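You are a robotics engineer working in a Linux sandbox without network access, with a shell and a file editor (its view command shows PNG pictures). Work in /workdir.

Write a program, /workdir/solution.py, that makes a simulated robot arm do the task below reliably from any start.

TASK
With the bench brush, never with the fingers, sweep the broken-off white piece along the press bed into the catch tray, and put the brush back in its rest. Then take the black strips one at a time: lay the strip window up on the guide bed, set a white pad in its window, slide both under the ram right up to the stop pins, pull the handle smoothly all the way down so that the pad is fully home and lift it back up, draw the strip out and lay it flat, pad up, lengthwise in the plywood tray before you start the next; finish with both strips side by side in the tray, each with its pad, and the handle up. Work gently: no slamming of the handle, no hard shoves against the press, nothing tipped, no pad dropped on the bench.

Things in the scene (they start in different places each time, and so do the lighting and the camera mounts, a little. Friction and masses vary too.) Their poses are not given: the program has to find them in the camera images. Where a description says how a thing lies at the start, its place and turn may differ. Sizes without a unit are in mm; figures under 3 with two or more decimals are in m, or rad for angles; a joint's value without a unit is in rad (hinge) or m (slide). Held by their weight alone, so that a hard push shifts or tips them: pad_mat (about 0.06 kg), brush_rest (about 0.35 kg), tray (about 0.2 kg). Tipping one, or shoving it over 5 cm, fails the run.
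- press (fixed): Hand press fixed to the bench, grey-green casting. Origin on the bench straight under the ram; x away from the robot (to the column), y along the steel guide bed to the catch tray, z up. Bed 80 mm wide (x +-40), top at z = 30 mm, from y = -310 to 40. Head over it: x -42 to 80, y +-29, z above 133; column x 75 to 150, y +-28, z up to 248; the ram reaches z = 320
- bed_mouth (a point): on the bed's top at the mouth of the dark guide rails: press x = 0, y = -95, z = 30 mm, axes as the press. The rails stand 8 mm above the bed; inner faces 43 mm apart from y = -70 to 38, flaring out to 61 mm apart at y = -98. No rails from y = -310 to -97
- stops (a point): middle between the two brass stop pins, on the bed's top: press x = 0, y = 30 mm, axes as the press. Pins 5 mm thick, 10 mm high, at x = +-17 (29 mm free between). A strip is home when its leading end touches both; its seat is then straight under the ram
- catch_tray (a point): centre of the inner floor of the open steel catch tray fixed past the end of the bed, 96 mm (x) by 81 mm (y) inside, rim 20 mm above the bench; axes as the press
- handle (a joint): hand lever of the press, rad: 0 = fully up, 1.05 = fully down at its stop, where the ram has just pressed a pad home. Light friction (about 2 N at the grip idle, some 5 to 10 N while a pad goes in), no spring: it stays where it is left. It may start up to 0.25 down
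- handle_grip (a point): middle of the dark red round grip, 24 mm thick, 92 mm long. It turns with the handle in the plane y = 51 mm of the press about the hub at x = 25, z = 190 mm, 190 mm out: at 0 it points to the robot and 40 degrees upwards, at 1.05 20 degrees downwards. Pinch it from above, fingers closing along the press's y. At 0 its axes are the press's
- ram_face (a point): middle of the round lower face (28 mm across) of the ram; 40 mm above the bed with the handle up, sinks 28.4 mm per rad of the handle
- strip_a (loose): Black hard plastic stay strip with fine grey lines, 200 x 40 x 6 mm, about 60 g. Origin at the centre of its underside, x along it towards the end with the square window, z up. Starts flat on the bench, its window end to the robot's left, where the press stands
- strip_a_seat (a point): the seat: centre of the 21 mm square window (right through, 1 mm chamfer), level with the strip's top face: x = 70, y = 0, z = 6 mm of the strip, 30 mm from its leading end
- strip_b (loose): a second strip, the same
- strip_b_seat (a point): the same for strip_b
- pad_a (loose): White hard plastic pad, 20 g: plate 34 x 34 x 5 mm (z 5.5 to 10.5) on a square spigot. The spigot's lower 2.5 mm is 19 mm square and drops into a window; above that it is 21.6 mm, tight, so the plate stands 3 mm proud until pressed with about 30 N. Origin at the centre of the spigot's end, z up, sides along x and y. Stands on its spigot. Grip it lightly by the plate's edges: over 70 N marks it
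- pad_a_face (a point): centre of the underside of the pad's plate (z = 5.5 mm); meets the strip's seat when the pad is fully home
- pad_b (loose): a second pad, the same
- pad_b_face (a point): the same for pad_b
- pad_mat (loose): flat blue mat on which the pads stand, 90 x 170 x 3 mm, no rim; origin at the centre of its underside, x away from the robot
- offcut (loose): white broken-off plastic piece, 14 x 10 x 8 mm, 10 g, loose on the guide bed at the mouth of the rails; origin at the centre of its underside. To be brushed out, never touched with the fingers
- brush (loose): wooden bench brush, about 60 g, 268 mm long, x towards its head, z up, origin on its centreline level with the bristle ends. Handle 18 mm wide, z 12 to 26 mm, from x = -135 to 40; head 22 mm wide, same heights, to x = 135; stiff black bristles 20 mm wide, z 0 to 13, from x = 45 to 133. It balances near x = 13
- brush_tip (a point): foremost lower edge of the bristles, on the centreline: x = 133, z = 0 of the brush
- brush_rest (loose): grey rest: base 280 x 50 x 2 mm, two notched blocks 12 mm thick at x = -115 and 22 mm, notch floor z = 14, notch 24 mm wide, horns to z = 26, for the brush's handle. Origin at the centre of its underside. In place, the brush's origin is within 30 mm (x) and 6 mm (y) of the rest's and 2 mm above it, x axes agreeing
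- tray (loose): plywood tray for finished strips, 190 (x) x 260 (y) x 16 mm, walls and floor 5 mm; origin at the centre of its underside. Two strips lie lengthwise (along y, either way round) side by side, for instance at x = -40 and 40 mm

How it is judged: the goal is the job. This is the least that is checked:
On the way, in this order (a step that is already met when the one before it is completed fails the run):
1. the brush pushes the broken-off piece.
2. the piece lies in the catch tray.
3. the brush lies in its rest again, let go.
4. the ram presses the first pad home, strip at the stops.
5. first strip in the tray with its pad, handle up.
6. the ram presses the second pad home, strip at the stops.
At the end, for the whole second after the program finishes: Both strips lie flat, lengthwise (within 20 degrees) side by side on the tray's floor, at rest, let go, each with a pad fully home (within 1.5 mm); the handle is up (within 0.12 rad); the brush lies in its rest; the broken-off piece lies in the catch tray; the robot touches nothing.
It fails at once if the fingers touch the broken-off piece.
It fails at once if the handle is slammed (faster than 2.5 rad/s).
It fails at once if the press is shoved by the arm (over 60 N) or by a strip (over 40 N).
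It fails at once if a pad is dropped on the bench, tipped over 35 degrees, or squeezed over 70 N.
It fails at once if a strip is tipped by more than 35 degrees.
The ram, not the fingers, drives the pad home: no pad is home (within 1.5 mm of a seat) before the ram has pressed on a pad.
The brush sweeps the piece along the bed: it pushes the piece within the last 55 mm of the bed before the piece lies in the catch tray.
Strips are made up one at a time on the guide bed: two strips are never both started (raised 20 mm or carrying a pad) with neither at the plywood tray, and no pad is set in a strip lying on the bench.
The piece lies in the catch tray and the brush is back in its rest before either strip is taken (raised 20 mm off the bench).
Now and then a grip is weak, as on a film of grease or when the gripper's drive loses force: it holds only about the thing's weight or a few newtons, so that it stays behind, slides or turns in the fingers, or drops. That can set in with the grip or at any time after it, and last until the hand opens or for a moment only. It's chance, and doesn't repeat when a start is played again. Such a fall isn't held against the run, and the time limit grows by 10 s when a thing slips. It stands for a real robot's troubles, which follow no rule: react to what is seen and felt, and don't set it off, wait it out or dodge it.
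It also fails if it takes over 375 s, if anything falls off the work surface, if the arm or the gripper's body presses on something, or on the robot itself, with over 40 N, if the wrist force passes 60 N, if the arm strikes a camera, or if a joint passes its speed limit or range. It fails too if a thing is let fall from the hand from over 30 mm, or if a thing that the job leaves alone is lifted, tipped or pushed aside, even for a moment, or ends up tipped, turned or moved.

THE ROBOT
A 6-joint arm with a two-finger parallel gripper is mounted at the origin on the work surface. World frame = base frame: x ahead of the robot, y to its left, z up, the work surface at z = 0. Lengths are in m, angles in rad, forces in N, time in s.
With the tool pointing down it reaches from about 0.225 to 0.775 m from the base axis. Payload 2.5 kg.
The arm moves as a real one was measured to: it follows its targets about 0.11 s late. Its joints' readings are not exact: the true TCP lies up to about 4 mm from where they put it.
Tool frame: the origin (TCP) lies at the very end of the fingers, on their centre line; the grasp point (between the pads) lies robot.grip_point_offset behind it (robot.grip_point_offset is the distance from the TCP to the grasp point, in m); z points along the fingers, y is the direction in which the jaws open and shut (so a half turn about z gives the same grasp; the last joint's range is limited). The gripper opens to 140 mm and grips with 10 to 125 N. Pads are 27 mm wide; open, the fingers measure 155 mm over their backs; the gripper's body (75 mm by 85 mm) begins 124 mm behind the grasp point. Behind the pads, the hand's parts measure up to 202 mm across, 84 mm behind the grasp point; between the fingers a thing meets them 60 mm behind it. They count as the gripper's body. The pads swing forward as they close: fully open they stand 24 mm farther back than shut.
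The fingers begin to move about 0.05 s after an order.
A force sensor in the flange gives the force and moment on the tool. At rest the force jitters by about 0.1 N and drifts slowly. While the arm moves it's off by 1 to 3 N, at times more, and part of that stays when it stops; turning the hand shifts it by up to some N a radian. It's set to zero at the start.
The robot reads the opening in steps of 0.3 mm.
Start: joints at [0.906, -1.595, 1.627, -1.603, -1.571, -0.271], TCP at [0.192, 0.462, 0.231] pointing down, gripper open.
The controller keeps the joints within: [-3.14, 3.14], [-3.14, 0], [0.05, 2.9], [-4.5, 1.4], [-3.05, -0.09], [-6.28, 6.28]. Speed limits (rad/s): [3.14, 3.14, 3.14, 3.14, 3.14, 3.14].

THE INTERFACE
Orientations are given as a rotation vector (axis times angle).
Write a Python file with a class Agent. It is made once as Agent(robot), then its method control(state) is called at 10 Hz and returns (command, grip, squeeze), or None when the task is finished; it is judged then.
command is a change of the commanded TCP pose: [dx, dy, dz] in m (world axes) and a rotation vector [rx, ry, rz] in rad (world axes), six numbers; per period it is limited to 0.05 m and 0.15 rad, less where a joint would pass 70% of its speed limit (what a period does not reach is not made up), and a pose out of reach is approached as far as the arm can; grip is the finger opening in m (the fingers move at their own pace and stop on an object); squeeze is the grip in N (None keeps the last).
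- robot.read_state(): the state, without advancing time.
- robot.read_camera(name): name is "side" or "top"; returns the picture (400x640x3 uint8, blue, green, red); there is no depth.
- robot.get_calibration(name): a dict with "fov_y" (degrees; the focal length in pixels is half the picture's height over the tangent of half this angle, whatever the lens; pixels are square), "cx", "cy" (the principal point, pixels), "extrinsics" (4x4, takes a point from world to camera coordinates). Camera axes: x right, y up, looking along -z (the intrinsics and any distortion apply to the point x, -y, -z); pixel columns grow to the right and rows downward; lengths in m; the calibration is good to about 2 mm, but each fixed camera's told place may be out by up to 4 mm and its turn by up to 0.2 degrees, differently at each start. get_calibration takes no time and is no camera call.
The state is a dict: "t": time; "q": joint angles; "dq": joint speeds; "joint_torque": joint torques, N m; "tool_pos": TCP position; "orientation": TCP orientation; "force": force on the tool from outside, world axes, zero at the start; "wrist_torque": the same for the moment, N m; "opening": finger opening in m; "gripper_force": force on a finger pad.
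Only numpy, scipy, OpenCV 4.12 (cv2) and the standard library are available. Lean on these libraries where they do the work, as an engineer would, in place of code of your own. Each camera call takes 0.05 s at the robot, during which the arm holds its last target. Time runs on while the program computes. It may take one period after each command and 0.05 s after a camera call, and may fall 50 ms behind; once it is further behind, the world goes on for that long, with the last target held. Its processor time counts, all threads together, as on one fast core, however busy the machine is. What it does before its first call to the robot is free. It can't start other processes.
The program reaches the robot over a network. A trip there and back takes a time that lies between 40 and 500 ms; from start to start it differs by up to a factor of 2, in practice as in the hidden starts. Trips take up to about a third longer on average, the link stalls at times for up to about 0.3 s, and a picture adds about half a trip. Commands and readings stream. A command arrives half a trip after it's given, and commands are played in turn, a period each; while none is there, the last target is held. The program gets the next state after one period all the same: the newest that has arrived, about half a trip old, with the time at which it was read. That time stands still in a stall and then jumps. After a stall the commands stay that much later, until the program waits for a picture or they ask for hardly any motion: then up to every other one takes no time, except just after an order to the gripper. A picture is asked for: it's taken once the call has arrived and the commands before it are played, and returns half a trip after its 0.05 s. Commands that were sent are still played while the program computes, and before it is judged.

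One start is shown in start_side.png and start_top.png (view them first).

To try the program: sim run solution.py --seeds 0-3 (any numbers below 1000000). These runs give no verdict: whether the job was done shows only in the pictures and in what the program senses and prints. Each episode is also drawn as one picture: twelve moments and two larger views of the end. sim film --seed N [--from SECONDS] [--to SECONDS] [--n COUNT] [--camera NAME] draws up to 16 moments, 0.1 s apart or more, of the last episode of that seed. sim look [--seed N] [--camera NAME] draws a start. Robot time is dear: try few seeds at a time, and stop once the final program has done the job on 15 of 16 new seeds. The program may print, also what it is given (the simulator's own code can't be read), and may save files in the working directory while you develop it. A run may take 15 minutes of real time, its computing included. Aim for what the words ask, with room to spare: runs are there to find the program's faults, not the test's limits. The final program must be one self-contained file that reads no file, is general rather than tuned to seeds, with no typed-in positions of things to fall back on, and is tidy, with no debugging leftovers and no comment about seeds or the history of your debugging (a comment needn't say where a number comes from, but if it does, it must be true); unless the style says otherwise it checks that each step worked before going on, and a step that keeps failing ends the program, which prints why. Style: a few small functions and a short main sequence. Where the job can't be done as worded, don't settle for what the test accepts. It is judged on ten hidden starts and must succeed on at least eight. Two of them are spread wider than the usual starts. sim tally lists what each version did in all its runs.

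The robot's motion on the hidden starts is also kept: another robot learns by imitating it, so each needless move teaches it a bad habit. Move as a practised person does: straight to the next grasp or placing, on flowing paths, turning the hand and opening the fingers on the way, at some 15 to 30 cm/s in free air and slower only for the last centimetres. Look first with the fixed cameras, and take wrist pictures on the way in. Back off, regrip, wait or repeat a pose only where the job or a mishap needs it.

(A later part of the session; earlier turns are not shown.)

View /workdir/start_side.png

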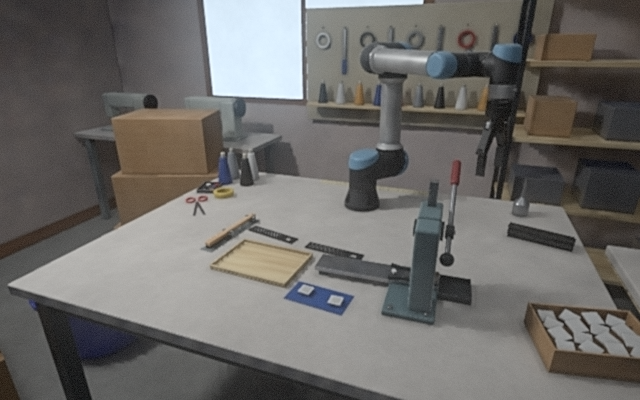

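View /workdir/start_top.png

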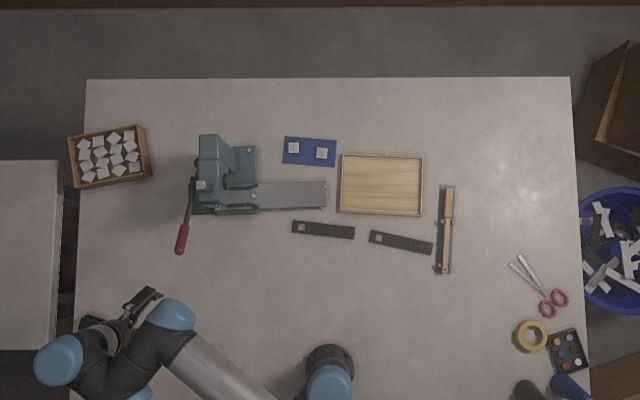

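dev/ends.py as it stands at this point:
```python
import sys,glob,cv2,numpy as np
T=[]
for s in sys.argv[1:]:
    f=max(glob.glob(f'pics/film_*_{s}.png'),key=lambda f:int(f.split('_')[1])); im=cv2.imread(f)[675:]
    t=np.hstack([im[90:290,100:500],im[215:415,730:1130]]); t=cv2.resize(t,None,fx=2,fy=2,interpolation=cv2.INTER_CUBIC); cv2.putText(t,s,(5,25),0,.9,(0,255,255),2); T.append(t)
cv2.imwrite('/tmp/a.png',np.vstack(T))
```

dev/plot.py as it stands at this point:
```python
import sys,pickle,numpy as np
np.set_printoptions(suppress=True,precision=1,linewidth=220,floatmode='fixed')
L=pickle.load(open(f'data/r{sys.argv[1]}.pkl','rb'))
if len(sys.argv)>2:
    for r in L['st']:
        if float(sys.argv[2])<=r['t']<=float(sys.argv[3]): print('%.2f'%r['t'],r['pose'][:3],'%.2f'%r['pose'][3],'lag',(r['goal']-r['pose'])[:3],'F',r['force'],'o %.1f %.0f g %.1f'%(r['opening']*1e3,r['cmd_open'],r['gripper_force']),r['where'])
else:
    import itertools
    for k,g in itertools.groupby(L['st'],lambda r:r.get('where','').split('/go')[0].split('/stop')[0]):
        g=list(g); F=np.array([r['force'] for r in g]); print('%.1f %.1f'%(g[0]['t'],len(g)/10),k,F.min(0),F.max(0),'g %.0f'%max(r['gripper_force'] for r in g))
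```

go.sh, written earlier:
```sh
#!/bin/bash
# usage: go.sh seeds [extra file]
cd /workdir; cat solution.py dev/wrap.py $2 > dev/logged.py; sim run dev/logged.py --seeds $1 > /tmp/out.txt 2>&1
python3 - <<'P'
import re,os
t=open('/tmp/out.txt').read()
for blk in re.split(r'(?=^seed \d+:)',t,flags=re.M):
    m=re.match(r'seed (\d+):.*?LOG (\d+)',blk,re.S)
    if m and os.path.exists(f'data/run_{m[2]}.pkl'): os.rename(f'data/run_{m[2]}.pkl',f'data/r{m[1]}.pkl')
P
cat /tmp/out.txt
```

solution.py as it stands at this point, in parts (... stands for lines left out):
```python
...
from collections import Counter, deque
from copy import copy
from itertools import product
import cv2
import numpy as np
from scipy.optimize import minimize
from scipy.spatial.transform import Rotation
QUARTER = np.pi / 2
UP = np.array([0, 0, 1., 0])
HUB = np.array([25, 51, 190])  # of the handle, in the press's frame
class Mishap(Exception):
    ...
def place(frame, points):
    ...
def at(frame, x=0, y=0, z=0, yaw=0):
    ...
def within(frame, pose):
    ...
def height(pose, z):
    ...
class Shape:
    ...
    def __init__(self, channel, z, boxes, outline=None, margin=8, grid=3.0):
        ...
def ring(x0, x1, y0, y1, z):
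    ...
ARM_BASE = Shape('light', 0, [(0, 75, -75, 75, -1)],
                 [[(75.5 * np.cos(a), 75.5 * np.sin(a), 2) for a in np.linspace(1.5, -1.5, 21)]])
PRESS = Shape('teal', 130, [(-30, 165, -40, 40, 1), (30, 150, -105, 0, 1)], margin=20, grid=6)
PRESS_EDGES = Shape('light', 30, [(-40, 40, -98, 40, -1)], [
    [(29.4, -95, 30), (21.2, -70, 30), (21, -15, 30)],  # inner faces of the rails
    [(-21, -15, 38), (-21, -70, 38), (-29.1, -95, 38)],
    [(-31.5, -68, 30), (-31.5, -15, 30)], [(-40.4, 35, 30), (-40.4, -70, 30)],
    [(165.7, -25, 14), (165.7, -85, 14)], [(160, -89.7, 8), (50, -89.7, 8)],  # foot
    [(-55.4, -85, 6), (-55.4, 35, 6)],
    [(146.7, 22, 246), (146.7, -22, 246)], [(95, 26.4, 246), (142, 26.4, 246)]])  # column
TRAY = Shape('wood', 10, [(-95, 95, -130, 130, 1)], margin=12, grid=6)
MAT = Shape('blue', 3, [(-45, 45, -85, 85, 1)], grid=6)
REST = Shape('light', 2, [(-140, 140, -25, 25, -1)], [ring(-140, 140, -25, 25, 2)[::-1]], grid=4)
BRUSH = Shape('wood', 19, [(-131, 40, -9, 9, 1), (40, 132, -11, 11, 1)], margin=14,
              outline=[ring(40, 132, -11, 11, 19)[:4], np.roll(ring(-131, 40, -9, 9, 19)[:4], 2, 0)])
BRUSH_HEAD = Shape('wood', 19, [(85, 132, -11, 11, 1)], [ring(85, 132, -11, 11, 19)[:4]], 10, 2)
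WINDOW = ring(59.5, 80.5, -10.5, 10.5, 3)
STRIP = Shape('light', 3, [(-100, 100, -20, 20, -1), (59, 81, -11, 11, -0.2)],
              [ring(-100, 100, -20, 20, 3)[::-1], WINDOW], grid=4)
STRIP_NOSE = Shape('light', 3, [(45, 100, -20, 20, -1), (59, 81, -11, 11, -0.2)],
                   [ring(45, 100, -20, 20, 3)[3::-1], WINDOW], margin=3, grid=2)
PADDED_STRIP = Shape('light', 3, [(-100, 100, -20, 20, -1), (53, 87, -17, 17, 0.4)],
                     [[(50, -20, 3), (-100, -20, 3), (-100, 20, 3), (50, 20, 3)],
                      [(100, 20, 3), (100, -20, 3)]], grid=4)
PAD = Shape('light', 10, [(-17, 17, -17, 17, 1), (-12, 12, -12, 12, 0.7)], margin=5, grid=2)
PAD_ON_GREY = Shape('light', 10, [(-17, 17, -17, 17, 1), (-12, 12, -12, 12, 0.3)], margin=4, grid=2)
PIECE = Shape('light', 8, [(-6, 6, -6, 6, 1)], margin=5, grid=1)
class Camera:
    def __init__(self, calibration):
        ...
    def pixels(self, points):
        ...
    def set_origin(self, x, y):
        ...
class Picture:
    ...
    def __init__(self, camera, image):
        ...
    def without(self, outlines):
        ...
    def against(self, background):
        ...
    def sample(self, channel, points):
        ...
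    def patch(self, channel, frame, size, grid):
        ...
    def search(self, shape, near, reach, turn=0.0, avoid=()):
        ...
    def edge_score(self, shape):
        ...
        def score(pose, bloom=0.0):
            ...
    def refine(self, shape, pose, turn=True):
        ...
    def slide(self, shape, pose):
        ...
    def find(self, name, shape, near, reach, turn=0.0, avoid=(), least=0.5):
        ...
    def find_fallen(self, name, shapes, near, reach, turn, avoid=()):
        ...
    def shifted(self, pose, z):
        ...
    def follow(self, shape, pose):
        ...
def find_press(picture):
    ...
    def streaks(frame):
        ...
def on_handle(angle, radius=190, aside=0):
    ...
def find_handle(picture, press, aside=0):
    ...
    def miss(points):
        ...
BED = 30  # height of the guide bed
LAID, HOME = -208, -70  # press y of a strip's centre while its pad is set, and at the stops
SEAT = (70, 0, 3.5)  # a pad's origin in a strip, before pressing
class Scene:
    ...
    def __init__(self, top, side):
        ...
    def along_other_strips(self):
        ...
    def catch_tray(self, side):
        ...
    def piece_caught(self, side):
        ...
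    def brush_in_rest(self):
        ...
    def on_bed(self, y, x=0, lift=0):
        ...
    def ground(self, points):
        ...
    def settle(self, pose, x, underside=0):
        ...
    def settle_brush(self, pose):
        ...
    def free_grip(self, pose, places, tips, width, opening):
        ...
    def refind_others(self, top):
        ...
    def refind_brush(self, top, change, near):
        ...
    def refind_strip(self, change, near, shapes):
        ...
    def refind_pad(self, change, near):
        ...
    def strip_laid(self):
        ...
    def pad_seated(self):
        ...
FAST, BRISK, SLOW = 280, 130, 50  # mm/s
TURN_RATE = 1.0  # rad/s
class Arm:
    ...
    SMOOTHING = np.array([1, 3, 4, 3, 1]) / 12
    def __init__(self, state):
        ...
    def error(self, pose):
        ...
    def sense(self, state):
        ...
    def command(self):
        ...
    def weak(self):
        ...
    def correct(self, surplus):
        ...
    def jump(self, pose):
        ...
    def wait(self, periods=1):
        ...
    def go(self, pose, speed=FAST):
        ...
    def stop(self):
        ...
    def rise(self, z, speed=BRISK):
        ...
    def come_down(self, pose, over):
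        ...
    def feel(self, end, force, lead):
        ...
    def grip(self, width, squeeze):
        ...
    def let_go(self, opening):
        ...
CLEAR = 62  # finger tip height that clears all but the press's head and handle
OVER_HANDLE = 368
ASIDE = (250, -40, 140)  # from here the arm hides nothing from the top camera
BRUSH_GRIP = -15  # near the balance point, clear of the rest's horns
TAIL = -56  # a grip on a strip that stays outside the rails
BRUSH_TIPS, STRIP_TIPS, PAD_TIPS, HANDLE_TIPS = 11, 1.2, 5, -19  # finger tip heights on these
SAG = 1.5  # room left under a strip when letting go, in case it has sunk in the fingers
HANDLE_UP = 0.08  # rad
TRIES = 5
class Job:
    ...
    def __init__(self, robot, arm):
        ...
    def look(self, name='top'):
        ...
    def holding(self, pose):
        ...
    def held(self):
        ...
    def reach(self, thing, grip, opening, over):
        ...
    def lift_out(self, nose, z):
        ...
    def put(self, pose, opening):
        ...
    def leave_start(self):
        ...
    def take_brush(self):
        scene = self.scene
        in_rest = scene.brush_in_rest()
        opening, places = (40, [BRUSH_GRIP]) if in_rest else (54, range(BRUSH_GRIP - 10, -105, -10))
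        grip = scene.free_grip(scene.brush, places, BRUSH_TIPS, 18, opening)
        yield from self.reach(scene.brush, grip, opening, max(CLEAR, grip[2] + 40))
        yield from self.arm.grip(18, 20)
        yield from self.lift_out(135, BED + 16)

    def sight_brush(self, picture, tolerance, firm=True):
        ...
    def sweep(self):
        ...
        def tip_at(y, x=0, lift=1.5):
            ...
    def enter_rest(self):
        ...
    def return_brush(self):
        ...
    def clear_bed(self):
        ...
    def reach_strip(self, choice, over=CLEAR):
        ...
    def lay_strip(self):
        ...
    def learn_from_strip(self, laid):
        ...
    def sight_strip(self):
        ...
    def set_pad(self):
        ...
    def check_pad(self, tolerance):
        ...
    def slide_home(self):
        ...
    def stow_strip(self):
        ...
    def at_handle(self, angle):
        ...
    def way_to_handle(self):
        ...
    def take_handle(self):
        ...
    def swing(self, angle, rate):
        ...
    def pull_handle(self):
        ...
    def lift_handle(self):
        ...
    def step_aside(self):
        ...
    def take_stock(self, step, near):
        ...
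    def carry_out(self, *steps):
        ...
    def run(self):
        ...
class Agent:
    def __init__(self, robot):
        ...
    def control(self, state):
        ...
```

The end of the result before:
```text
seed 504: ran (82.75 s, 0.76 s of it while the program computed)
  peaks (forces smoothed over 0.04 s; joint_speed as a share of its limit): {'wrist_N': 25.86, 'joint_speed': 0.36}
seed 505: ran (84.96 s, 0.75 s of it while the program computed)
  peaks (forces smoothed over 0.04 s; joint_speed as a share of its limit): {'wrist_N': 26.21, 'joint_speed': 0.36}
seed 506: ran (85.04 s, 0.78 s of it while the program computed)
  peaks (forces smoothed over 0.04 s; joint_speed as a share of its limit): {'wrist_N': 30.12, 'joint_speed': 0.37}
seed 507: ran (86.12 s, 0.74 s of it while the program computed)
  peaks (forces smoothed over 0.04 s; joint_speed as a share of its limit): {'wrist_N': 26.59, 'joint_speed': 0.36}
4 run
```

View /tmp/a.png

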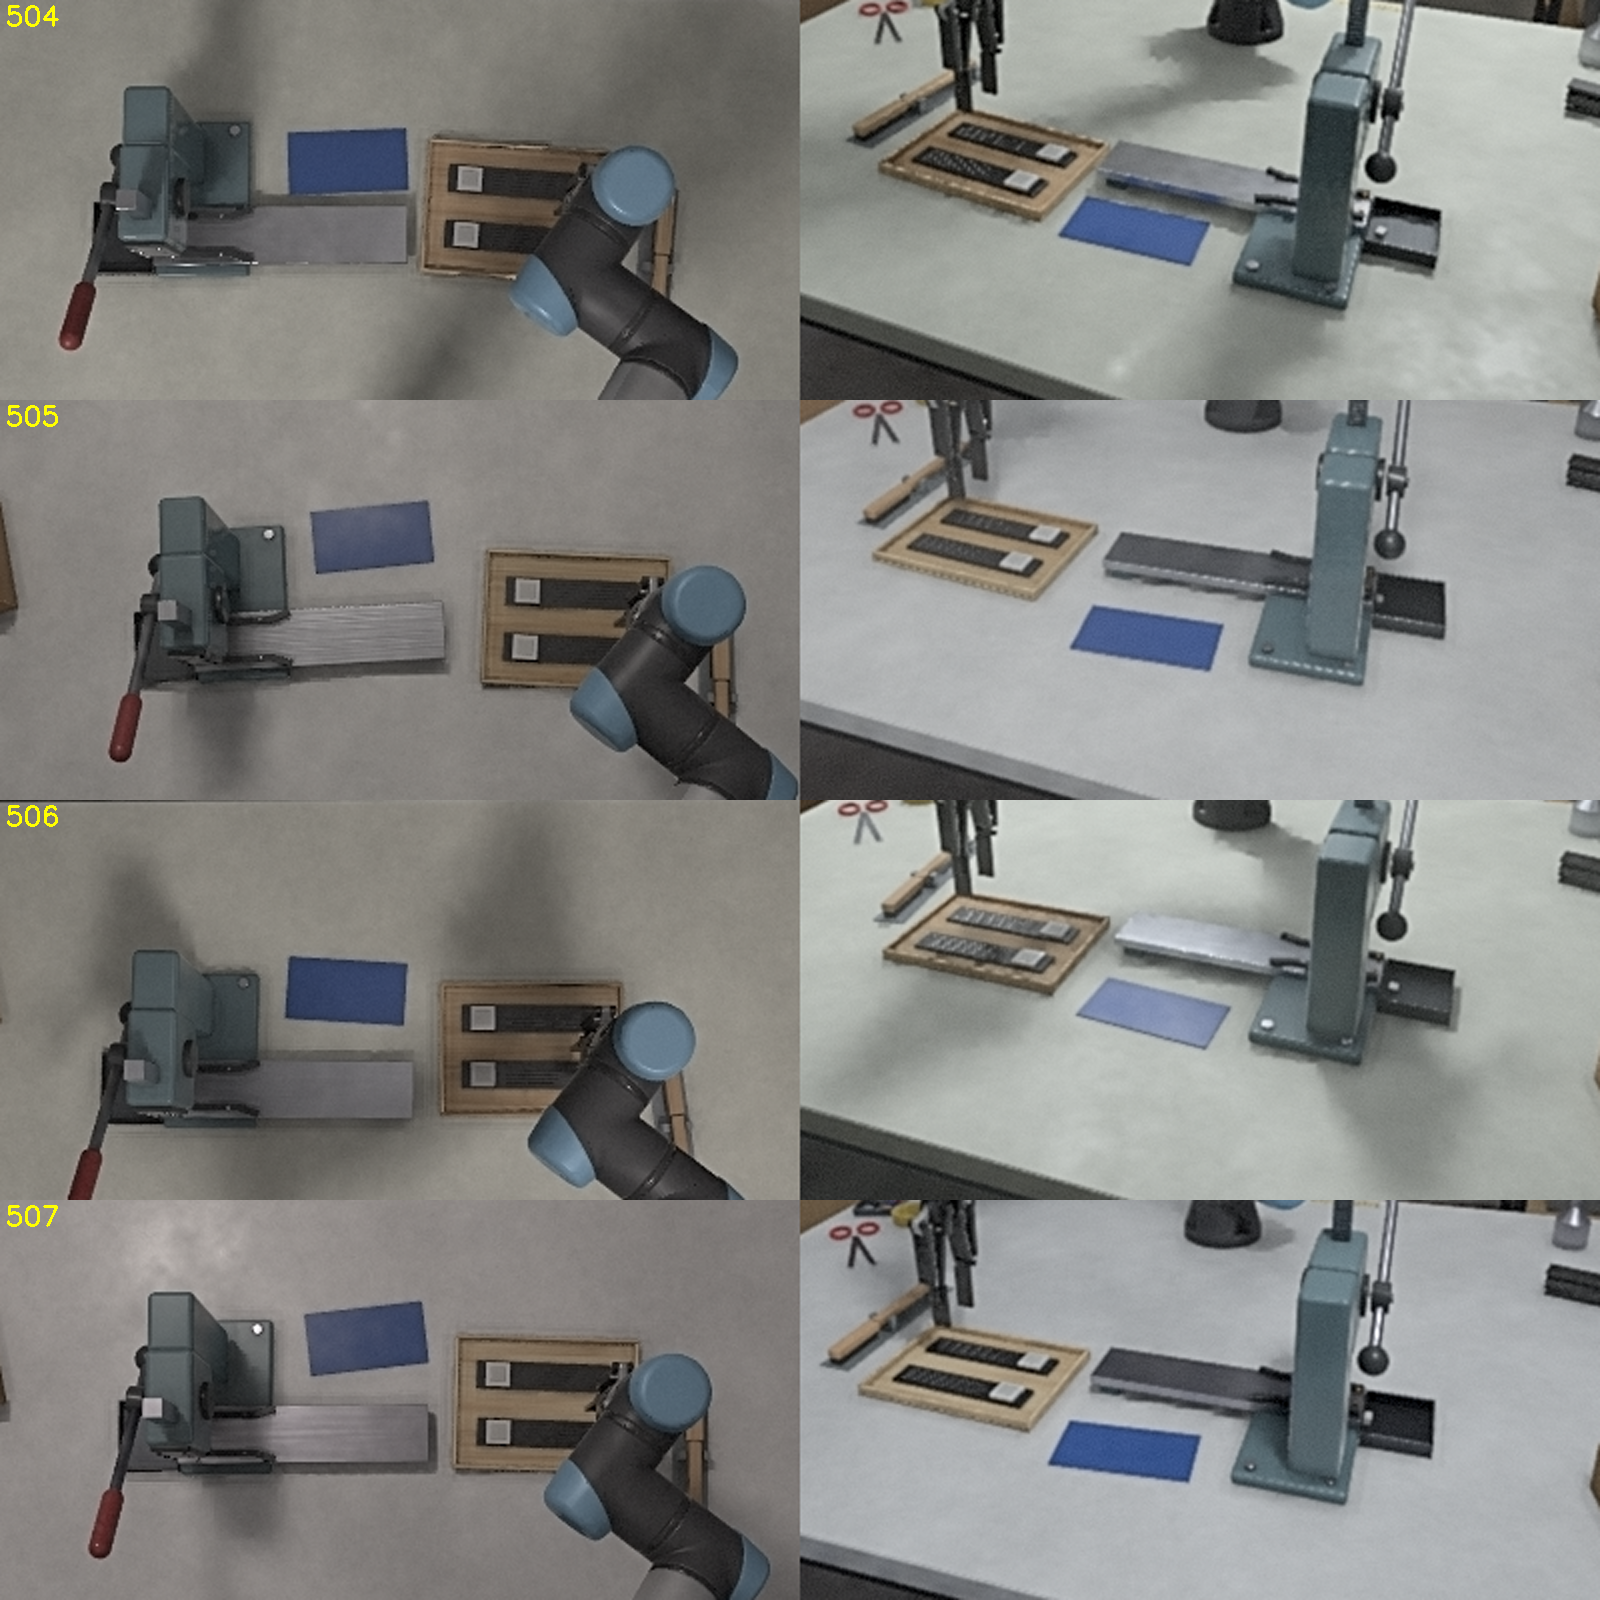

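```bash
cd /workdir && sim run solution.py --seeds 508-511 | grep -v drawn; python3 dev/ends.py 508 509 510 511
```

View /tmp/a.png

```text
seed 508: ran (84.58 s, 0.78 s of it while the program computed)
  peaks (forces smoothed over 0.04 s; joint_speed as a share of its limit): {'wrist_N': 26.7, 'joint_speed': 0.36}
seed 509: stopped at 8.92 s: the force at the wrist passed 60 N (8.92 s, 0.78 s of it while the program computed)
  peaks (forces smoothed over 0.04 s; joint_speed as a share of its limit): {'wrist_N': 60.3, 'joint_speed': 0.27}
seed 510: ran (87.88 s, 0.88 s of it while the program computed)
  peaks (forces smoothed over 0.04 s; joint_speed as a share of its limit): {'wrist_N': 36.84, 'joint_speed': 0.37}
  printed:
    set_pad: the pad did not drop into the window
seed 511: ran (95.64 s, 1.03 s of it while the program computed)
  peaks (forces smoothed over 0.04 s; joint_speed as a share of its limit): {'wrist_N': 24.57, 'joint_speed': 0.36}
  printed:
    set_pad: the pad did not drop into the window
    set_pad: the pad did not drop into the window
4 run
```

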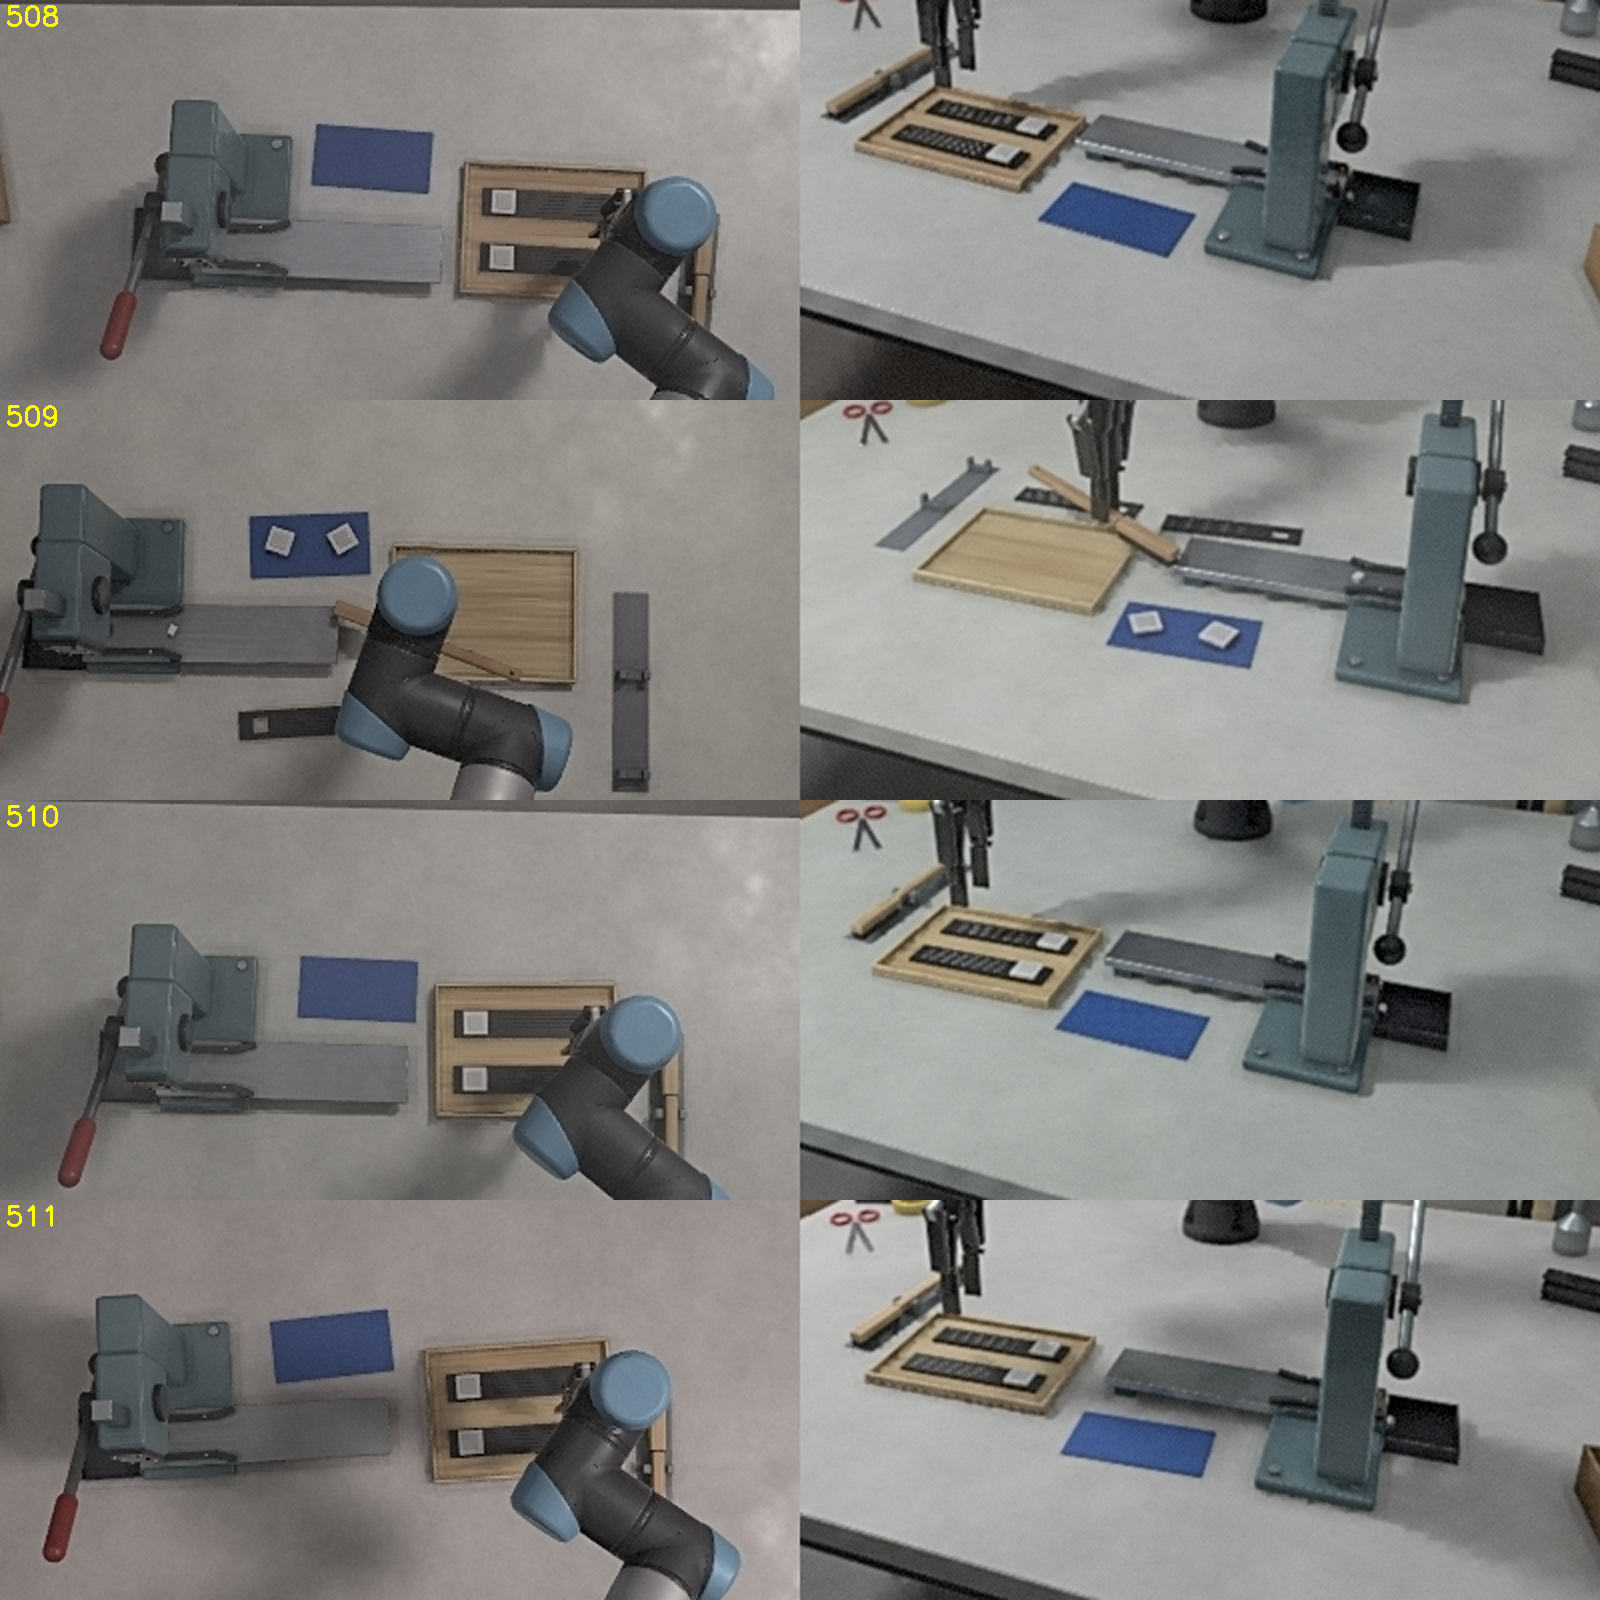

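```bash
cd /workdir && sed -i 's/self.arm.grip(18, 20)/self.arm.grip(18, 10)  # lightly, so that it gives way if it catches on something/' solution.py && cat > /tmp/x.py <<'E'
_P=[]; _first=[True]
_c1=Agent.control
def _c2(s,st):
    out=_c1(s,st)
    if out and _P:
        a=_P.pop(0); y=s.arm.goal[3]; c=list(out[0]); c[3]+=-np.sin(y)*a; c[4]+=np.cos(y)*a; out=(c,)+out[1:]
    return out
Agent.control=_c2
_g0=Arm.grip
def _grip(s,w,q):
    if _first[0]:
        _P.extend([-ANG/5]*5); s.goal=s.goal+2*UP; yield from s.wait(8); s.goal=s.goal-2*UP
    yield from _g0(s,w,q)
Arm.grip=_grip
_sb=Job.sight_brush
def _sight(s,p,tol,firm=True):
    if _first[0]:
        _first[0]=False; _P.extend([ANG/5]*5); return 0
    return (yield from _sb(s,p,tol,firm))
Job.sight_brush=_sight
def _run(s):
    yield from s.leave_start(); yield from s.carry_out(s.clear_bed)
Job.run=_run
E
(echo ANG=0.24; cat /tmp/x.py) > /tmp/x1.py; dev/go.sh 509,508 /tmp/x1.py | grep -v -e TRAY -e STRIP -e PAD; python3 dev/plot.py 509 8.3 10.8; sim film --seed 509 --from 7 --to 12 --n 9 --camera side
```

```text
seed 509: stopped at 9.81 s: the force at the wrist passed 60 N (9.81 s, 0.78 s of it while the program computed)
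  peaks (forces smoothed over 0.04 s; joint_speed as a share of its limit): {'wrist_N': 62.03, 'joint_speed': 0.27}
  printed:
    LOG 1799220034136285699
    0.0   handle 0.130 1.8
seed 508: stopped at 9.99 s: the force at the wrist passed 60 N (9.99 s, 0.76 s of it while the program computed)
  peaks (forces smoothed over 0.04 s; joint_speed as a share of its limit): {'wrist_N': 60.31, 'joint_speed': 0.28}
  printed:
    LOG 1799220034136265109
    0.0   handle 0.210 0.2
seed 508 drawn, picture: /workdir/pics/film_159_508.png
seed 509 drawn, picture: /workdir/pics/film_159_509.png
2 run
picture: /workdir/pics/part_9_509.png
```

```bash
cd /workdir && python3 dev/plot.py 509 8.3 10.8 | tail; python3 dev/plot.py 508 8.3 10.8 | tail;  python3 dev/ends.py 508 509
```

View /tmp/a.png

```text
8.95 [ 498.9 -303.4   57.0] 0.41 lag [ 27.7 116.7   0.0] F [-0.8  0.2 -1.8] o 17.3 0 g 12.0 _run/clear_bed/sweep/go
9.04 [ 503.3 -284.8   57.0] 0.50 lag [ 28.2 118.4   0.0] F [-0.6  0.2 -0.8] o 17.3 0 g 12.0 _run/clear_bed/sweep/go
9.16 [ 509.0 -261.3   57.0] 0.61 lag [ 27.4 115.1   0.0] F [-0.1  1.5 -0.1] o 17.3 0 g 12.0 _run/clear_bed/sweep/go
9.24 [ 512.7 -245.5   57.0] 0.68 lag [ 28.5 119.5   0.0] F [ 0.1 -0.4 -1.3] o 17.3 0 g 12.0 _run/clear_bed/sweep/go
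9.36 [ 518.3 -222.4   57.0] 0.79 lag [ 27.8 116.7   0.0] F [-0.6 -0.3  1.5] o 17.3 0 g 12.0 _run/clear_bed/sweep/go
9.44 [ 522.3 -205.5   57.0] 0.87 lag [ 28.6 120.1   0.0] F [-0.6  0.2  0.3] o 17.3 0 g 12.0 _run/clear_bed/sweep/go
9.56 [ 528.0 -182.1   57.1] 0.99 lag [ 27.7 116.9  -0.1] F [-0.5 -1.4  0.4] o 17.3 0 g 12.0 _run/clear_bed/sweep/go
9.65 [ 532.1 -166.4   57.8] 1.07 lag [ 23.6 101.2  -0.8] F [-13.9 -35.8  14.4] o 17.6 0 g 35.0 _run/clear_bed/sweep/stop
9.76 [ 538.8 -148.3   59.8] 1.17 lag [16.9 83.1 -2.8] F [  6.8 -14.8  10.7] o 19.7 0 g 75.0 _run/clear_bed/sweep/stop
9.85 [ 544.3 -129.7   60.2] 1.26 lag [11.5 64.6 -3.2] F [ -7.9 -58.1  26.5] o 24.1 0 g 110.8 _run/clear_bed/sweep/stop
```

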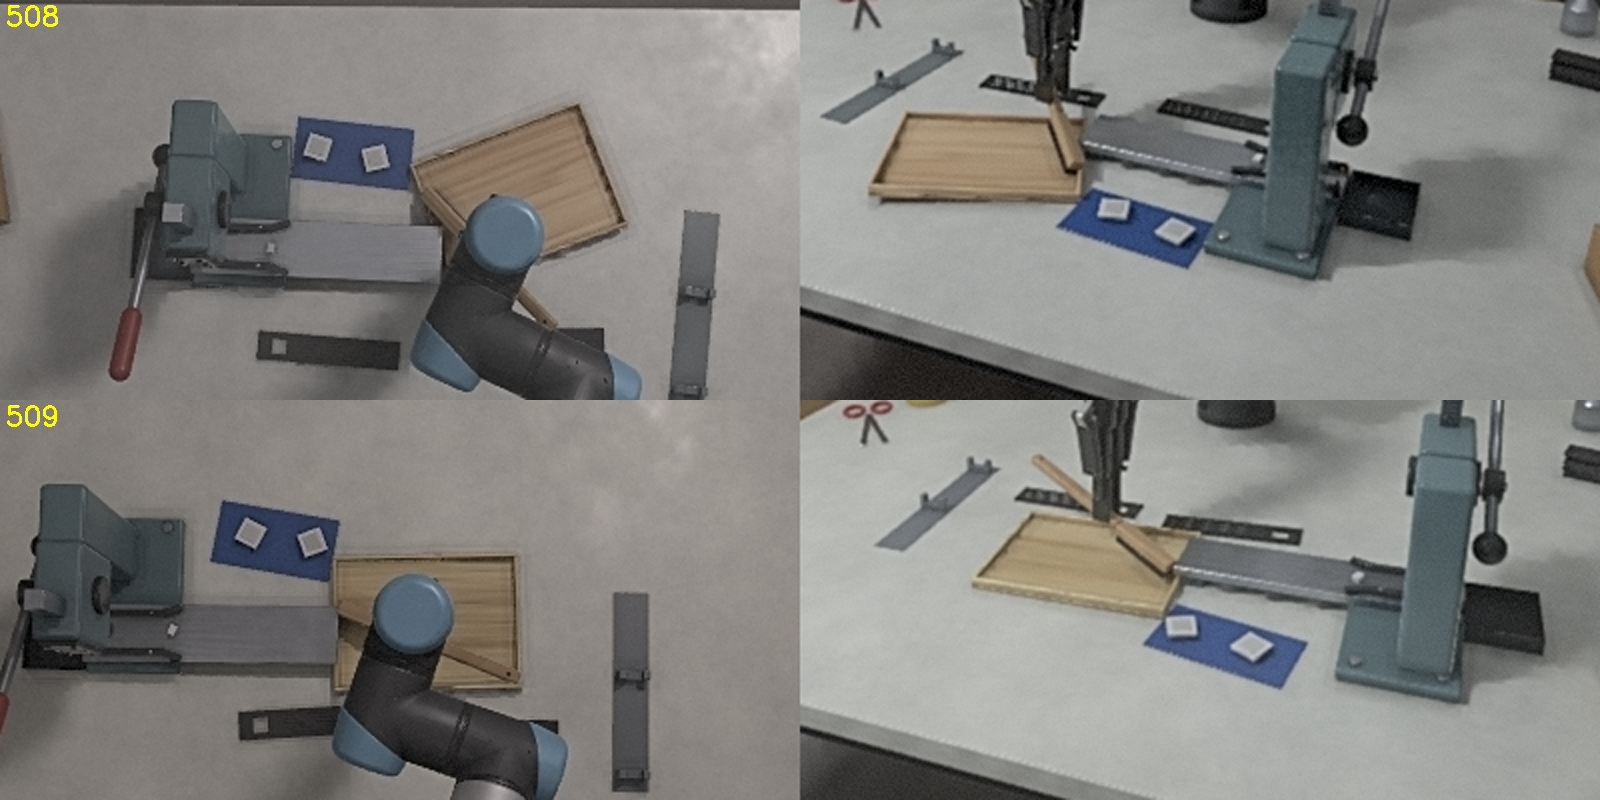

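```bash
cd /workdir && sed -i 's/self.arm.grip(18, 10)  # lightly.*/self.arm.grip(18, 20)/' solution.py && sim tally | tail -3 && cat > /tmp/x.py <<'E'
_re=Job.reach; _k=[0]
def _reach(s,thing,grip,opening,over):
    if opening==50 and not _k[0]:
        _k[0]=1; yield from _re(s,thing,grip+4.6*UP,opening,over); s.grip=s.grip-5.4*UP
    else: yield from _re(s,thing,grip,opening,over)
Job.reach=_reach
def _run(s):
    sc=s.scene
    yield from s.leave_start(); yield from s.carry_out(s.clear_bed)
    sc.strip, sc.pad = sc.strips.pop(0), sc.pads.pop(0)
    yield from s.carry_out(s.lay_strip,s.set_pad)
Job.run=_run
E
dev/go.sh 510 /tmp/x.py | grep -v -e TRAY -e BRUSH; python3 dev/plot.py 510 | tail -12
```

```text
version 29, solution.py: 8 runs, on seeds 400-407; peak wrist force 29 N, highest fall 11 mm, largest shift of a thing to be left alone 0 mm
version 30, solution.py as it stands: 12 runs, on seeds 500-511; peak wrist force 60 N, highest fall 21 mm, largest shift of a thing to be left alone 0 mm
version 31, dev/logged.py: 2 runs, on seeds 508-509; peak wrist force 62 N, highest fall 0 mm, largest shift of a thing to be left alone 54 mm
seed 510: stopped at 31.87 s: the program stopped with an error, or used up its computing time (31.87 s, 0.77 s of it while the program computed)
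  peaks (forces smoothed over 0.04 s; joint_speed as a share of its limit): {'wrist_N': 17.73, 'joint_speed': 0.29}
  printed:
    LOG 1799220105839842255
    0.0   handle 0.150 1.6
    9.4   trim [-0.19  0.    0.    0.  ] at [528.75 -43.72  57.     1.57]
    14.0   piece 0.68 -4 50
    17.7   feel False left [0. 0. 0.] F [-1.04 -3.07 -0.08] dt 1.4
    26.9   fit STRIP_NOSE 0.74 [ 0.61 -0.44  0.    0.  ]
    26.9   trim [-0.62  0.    0.    0.  ] at [650.12  -4.05  12.6    1.05]
    29.2   feel True left [ 0.    0.   -5.42] F [-4.59  1.47 12.24] dt 0.6
    set_pad: the pad did not drop into the window
    31.4   fit STRIP 0.95 [ 0.28 -0.05  0.    0.  ]
    31.4   fit PAD 0.93 [-0.01 -0.05  0.   -0.  ]
    31.4   handle 0.160 2.0
    31.4   low STRIP 0.53
    31.4   fit PADDED_STRIP 0.83 [ 1.69 -1.11  0.   -0.01]
    31.4   fit PADDED_STRIP 0.83 [ 0.86  0.66 15.   -0.01]
    31.4   fit PAD 0.92 [ 1.01 -1.94  0.    0.02]
    31.4   fit PAD 0.92 [-0.83 -0.18 15.5   0.03]
    Traceback (most recent call last):
      File "/workdir/dev/logged.py", line 847, in carry_out
        yield from steps[i]()
      File "/workdir/dev/logged.py", line 714, in set_pad
        raise Mishap('the pad did not drop into the window')
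    program.Mishap: the pad did not drop into the window
    
    During handling of the above exception, another exception occurred:
    
    Traceback (most recent call last):
      File "/workdir/dev/logged.py", line 906, in _control
        r=dict(st); _L['st'].append(r); out=_c0(s,st); a=s.arm
                                            ~~~^^^^^^
      File "/workdir/dev/logged.py", line 881, in control
        next(self.steps)
        ~~~~^^^^^^^^^^^^
      File "/workdir/dev/logged.py", line 959, in _run
        yield from s.carry_out(s.lay_strip,s.set_pad)
      File "/workdir/dev/logged.py", line 856, in carry_out
        i = steps.index(self.take_stock(steps[i], near))
    ValueError: tuple.index(x): x not in tuple
seed 510 drawn, picture: /workdir/pics/film_160_510.png
1 run
18.7 0.4 _run/clear_bed/return_brush/rise [-1.8 -3.9 -0.2] [-1.6 -3.5  0.8] g 20
19.5 1.8 _run/lay_strip/reach_strip/_reach/reach/come_down [-2.4 -3.7 -1.5] [1.9 0.8 1.5] g 0
21.3 0.9 _run/lay_strip/grip [-1.6 -0.1 -0.9] [0.4 1.4 1.5] g 0
22.2 0.4 _run/lay_strip/lift_out/rise [-1.7  0.4 -1.0] [-0.1  2.0  4.9] g 25
22.6 1.5 _run/lay_strip/put/come_down [-1.3 -1.8 -2.0] [2.5 2.8 0.1] g 25
24.1 0.5 _run/lay_strip/put [ 0.3 -0.5 -1.1] [ 2.0  1.6 -0.0] g 25
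24.6 0.2 _run/lay_strip/put/let_go [-0.3  0.9 -0.5] [-0.1  1.2 -0.2] g 25
24.8 0.2 _run/lay_strip/rise [-0.2  0.8 -0.7] [-0.0  0.8 -0.5] g 25
25.0 0.9 _run/set_pad/_reach/reach/come_down [-1.4 -0.3 -0.4] [0.4 1.7 1.5] g 0
25.9 1.0 _run/set_pad/grip [-0.8 -1.2 -0.6] [1.6 0.2 1.6] g 0
26.9 0.3 _run/set_pad/rise [-0.7 -1.0  0.9] [-0.4 -0.5  1.1] g 15
27.6 0.6 _run/set_pad/come_down [-0.3 -2.2 -1.7] [ 0.9  0.2 -0.9] g 15
```

```bash
cd /workdir && sim run solution.py --seeds 512-515 | grep -v drawn; python3 dev/ends.py 512 513 514 515; sim tally | grep 'solution.py'; sim film --seed 508 --from 10 --to 15 --n 2 --camera side
```

View /tmp/a.png

```text
seed 512: ran (83.0 s, 0.79 s of it while the program computed)
  peaks (forces smoothed over 0.04 s; joint_speed as a share of its limit): {'wrist_N': 32.25, 'joint_speed': 0.37}
seed 513: ran (91.77 s, 0.92 s of it while the program computed)
  peaks (forces smoothed over 0.04 s; joint_speed as a share of its limit): {'wrist_N': 25.84, 'joint_speed': 0.35}
  printed:
    clear_bed: it slipped out of the fingers
seed 514: ran (83.53 s, 0.79 s of it while the program computed)
  peaks (forces smoothed over 0.04 s; joint_speed as a share of its limit): {'wrist_N': 22.76, 'joint_speed': 0.36}
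seed 515: ran (94.02 s, 0.79 s of it while the program computed)
  peaks (forces smoothed over 0.04 s; joint_speed as a share of its limit): {'wrist_N': 25.61, 'joint_speed': 0.37}
  printed:
    lay_strip: it slipped out of the fingers
4 run
version 22, solution.py: 8 runs, on seeds 300-307; peak wrist force 29 N, highest fall 9 mm, largest shift of a thing to be left alone 0 mm
version 26, solution.py: 4 runs, on seeds 38,56,63,306; peak wrist force 61 N, highest fall 11 mm, largest shift of a thing to be left alone 0 mm
version 29, solution.py: 8 runs, on seeds 400-407; peak wrist force 29 N, highest fall 11 mm, largest shift of a thing to be left alone 0 mm
version 30, solution.py as it stands: 16 runs, on seeds 500-515; peak wrist force 60 N, highest fall 21 mm, largest shift of a thing to be left alone 0 mm
picture: /workdir/pics/part_10_508.png
```

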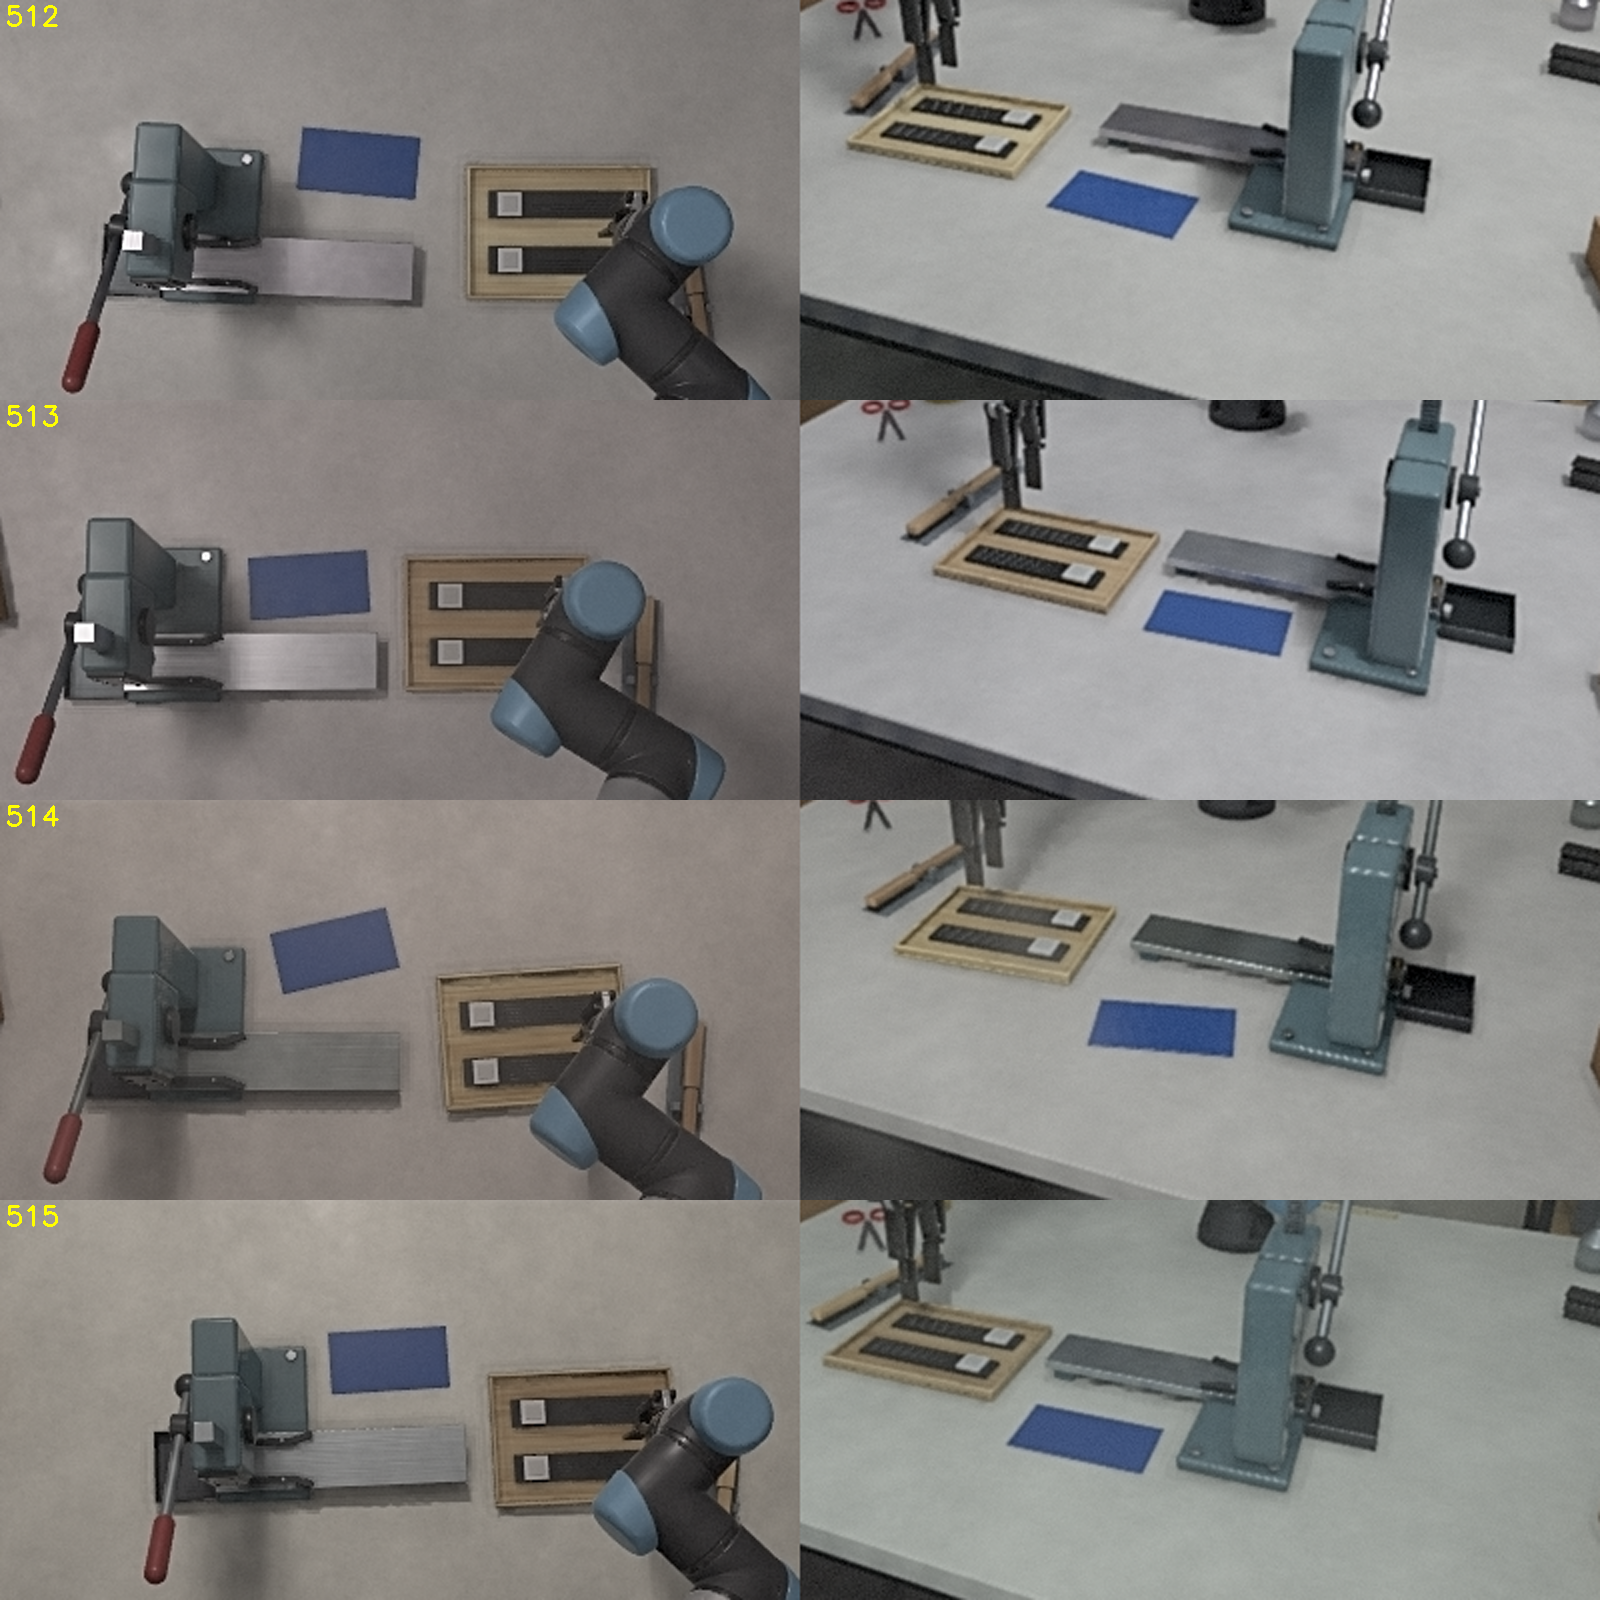

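```bash
cd /workdir && ls pics/film_*_508.png; python3 - <<'E'
import cv2,glob,numpy as np
F=sorted(glob.glob('pics/film_*_508.png'),key=lambda f:int(f.split('_')[1]))
T=[cv2.resize((255*(cv2.imread(f)[675:][280:345,970:1060]/255.)**.5).astype(np.uint8),None,fx=8,fy=8,interpolation=cv2.INTER_CUBIC) for f in F]
cv2.imwrite('/tmp/a.png',np.hstack(T))
E
grep -n -i -E 'seed|debug|todo|open\(|pickle' solution.py; grep -n 'print(' solution.py; awk 'length>110' solution.py; wc -l solution.py
```

View /tmp/a.png

```text
pics/film_157_508.png
pics/film_159_508.png
850:                print(f'{steps[i].__name__}: {mishap}')
885:            print(f'Giving up: {reason}')
887 solution.py
```

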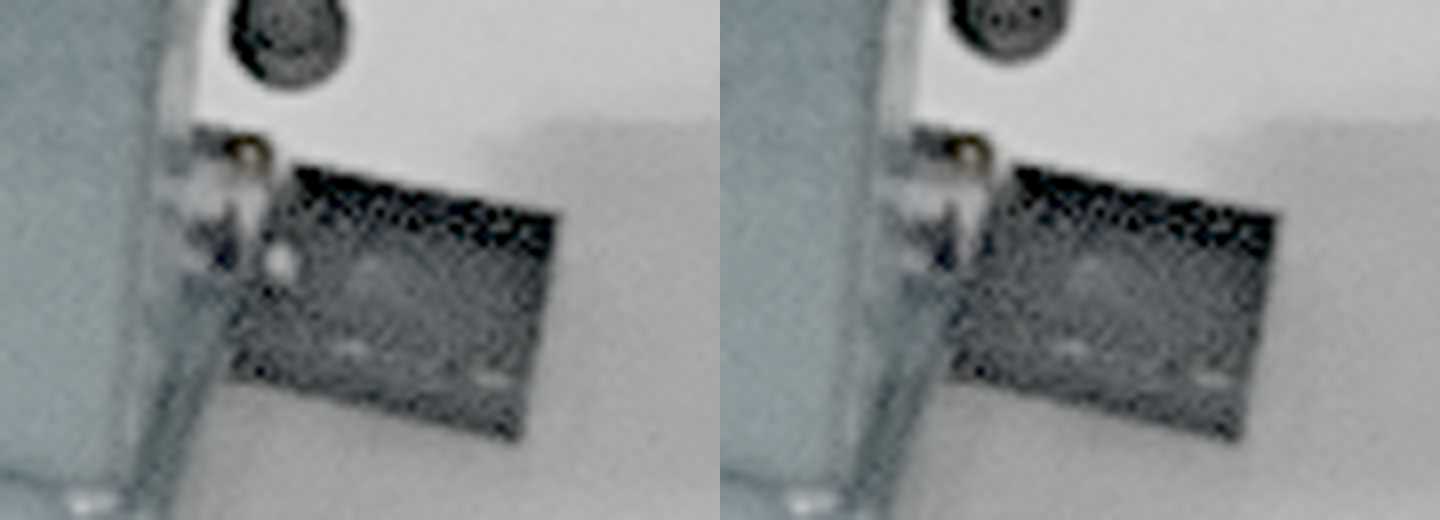

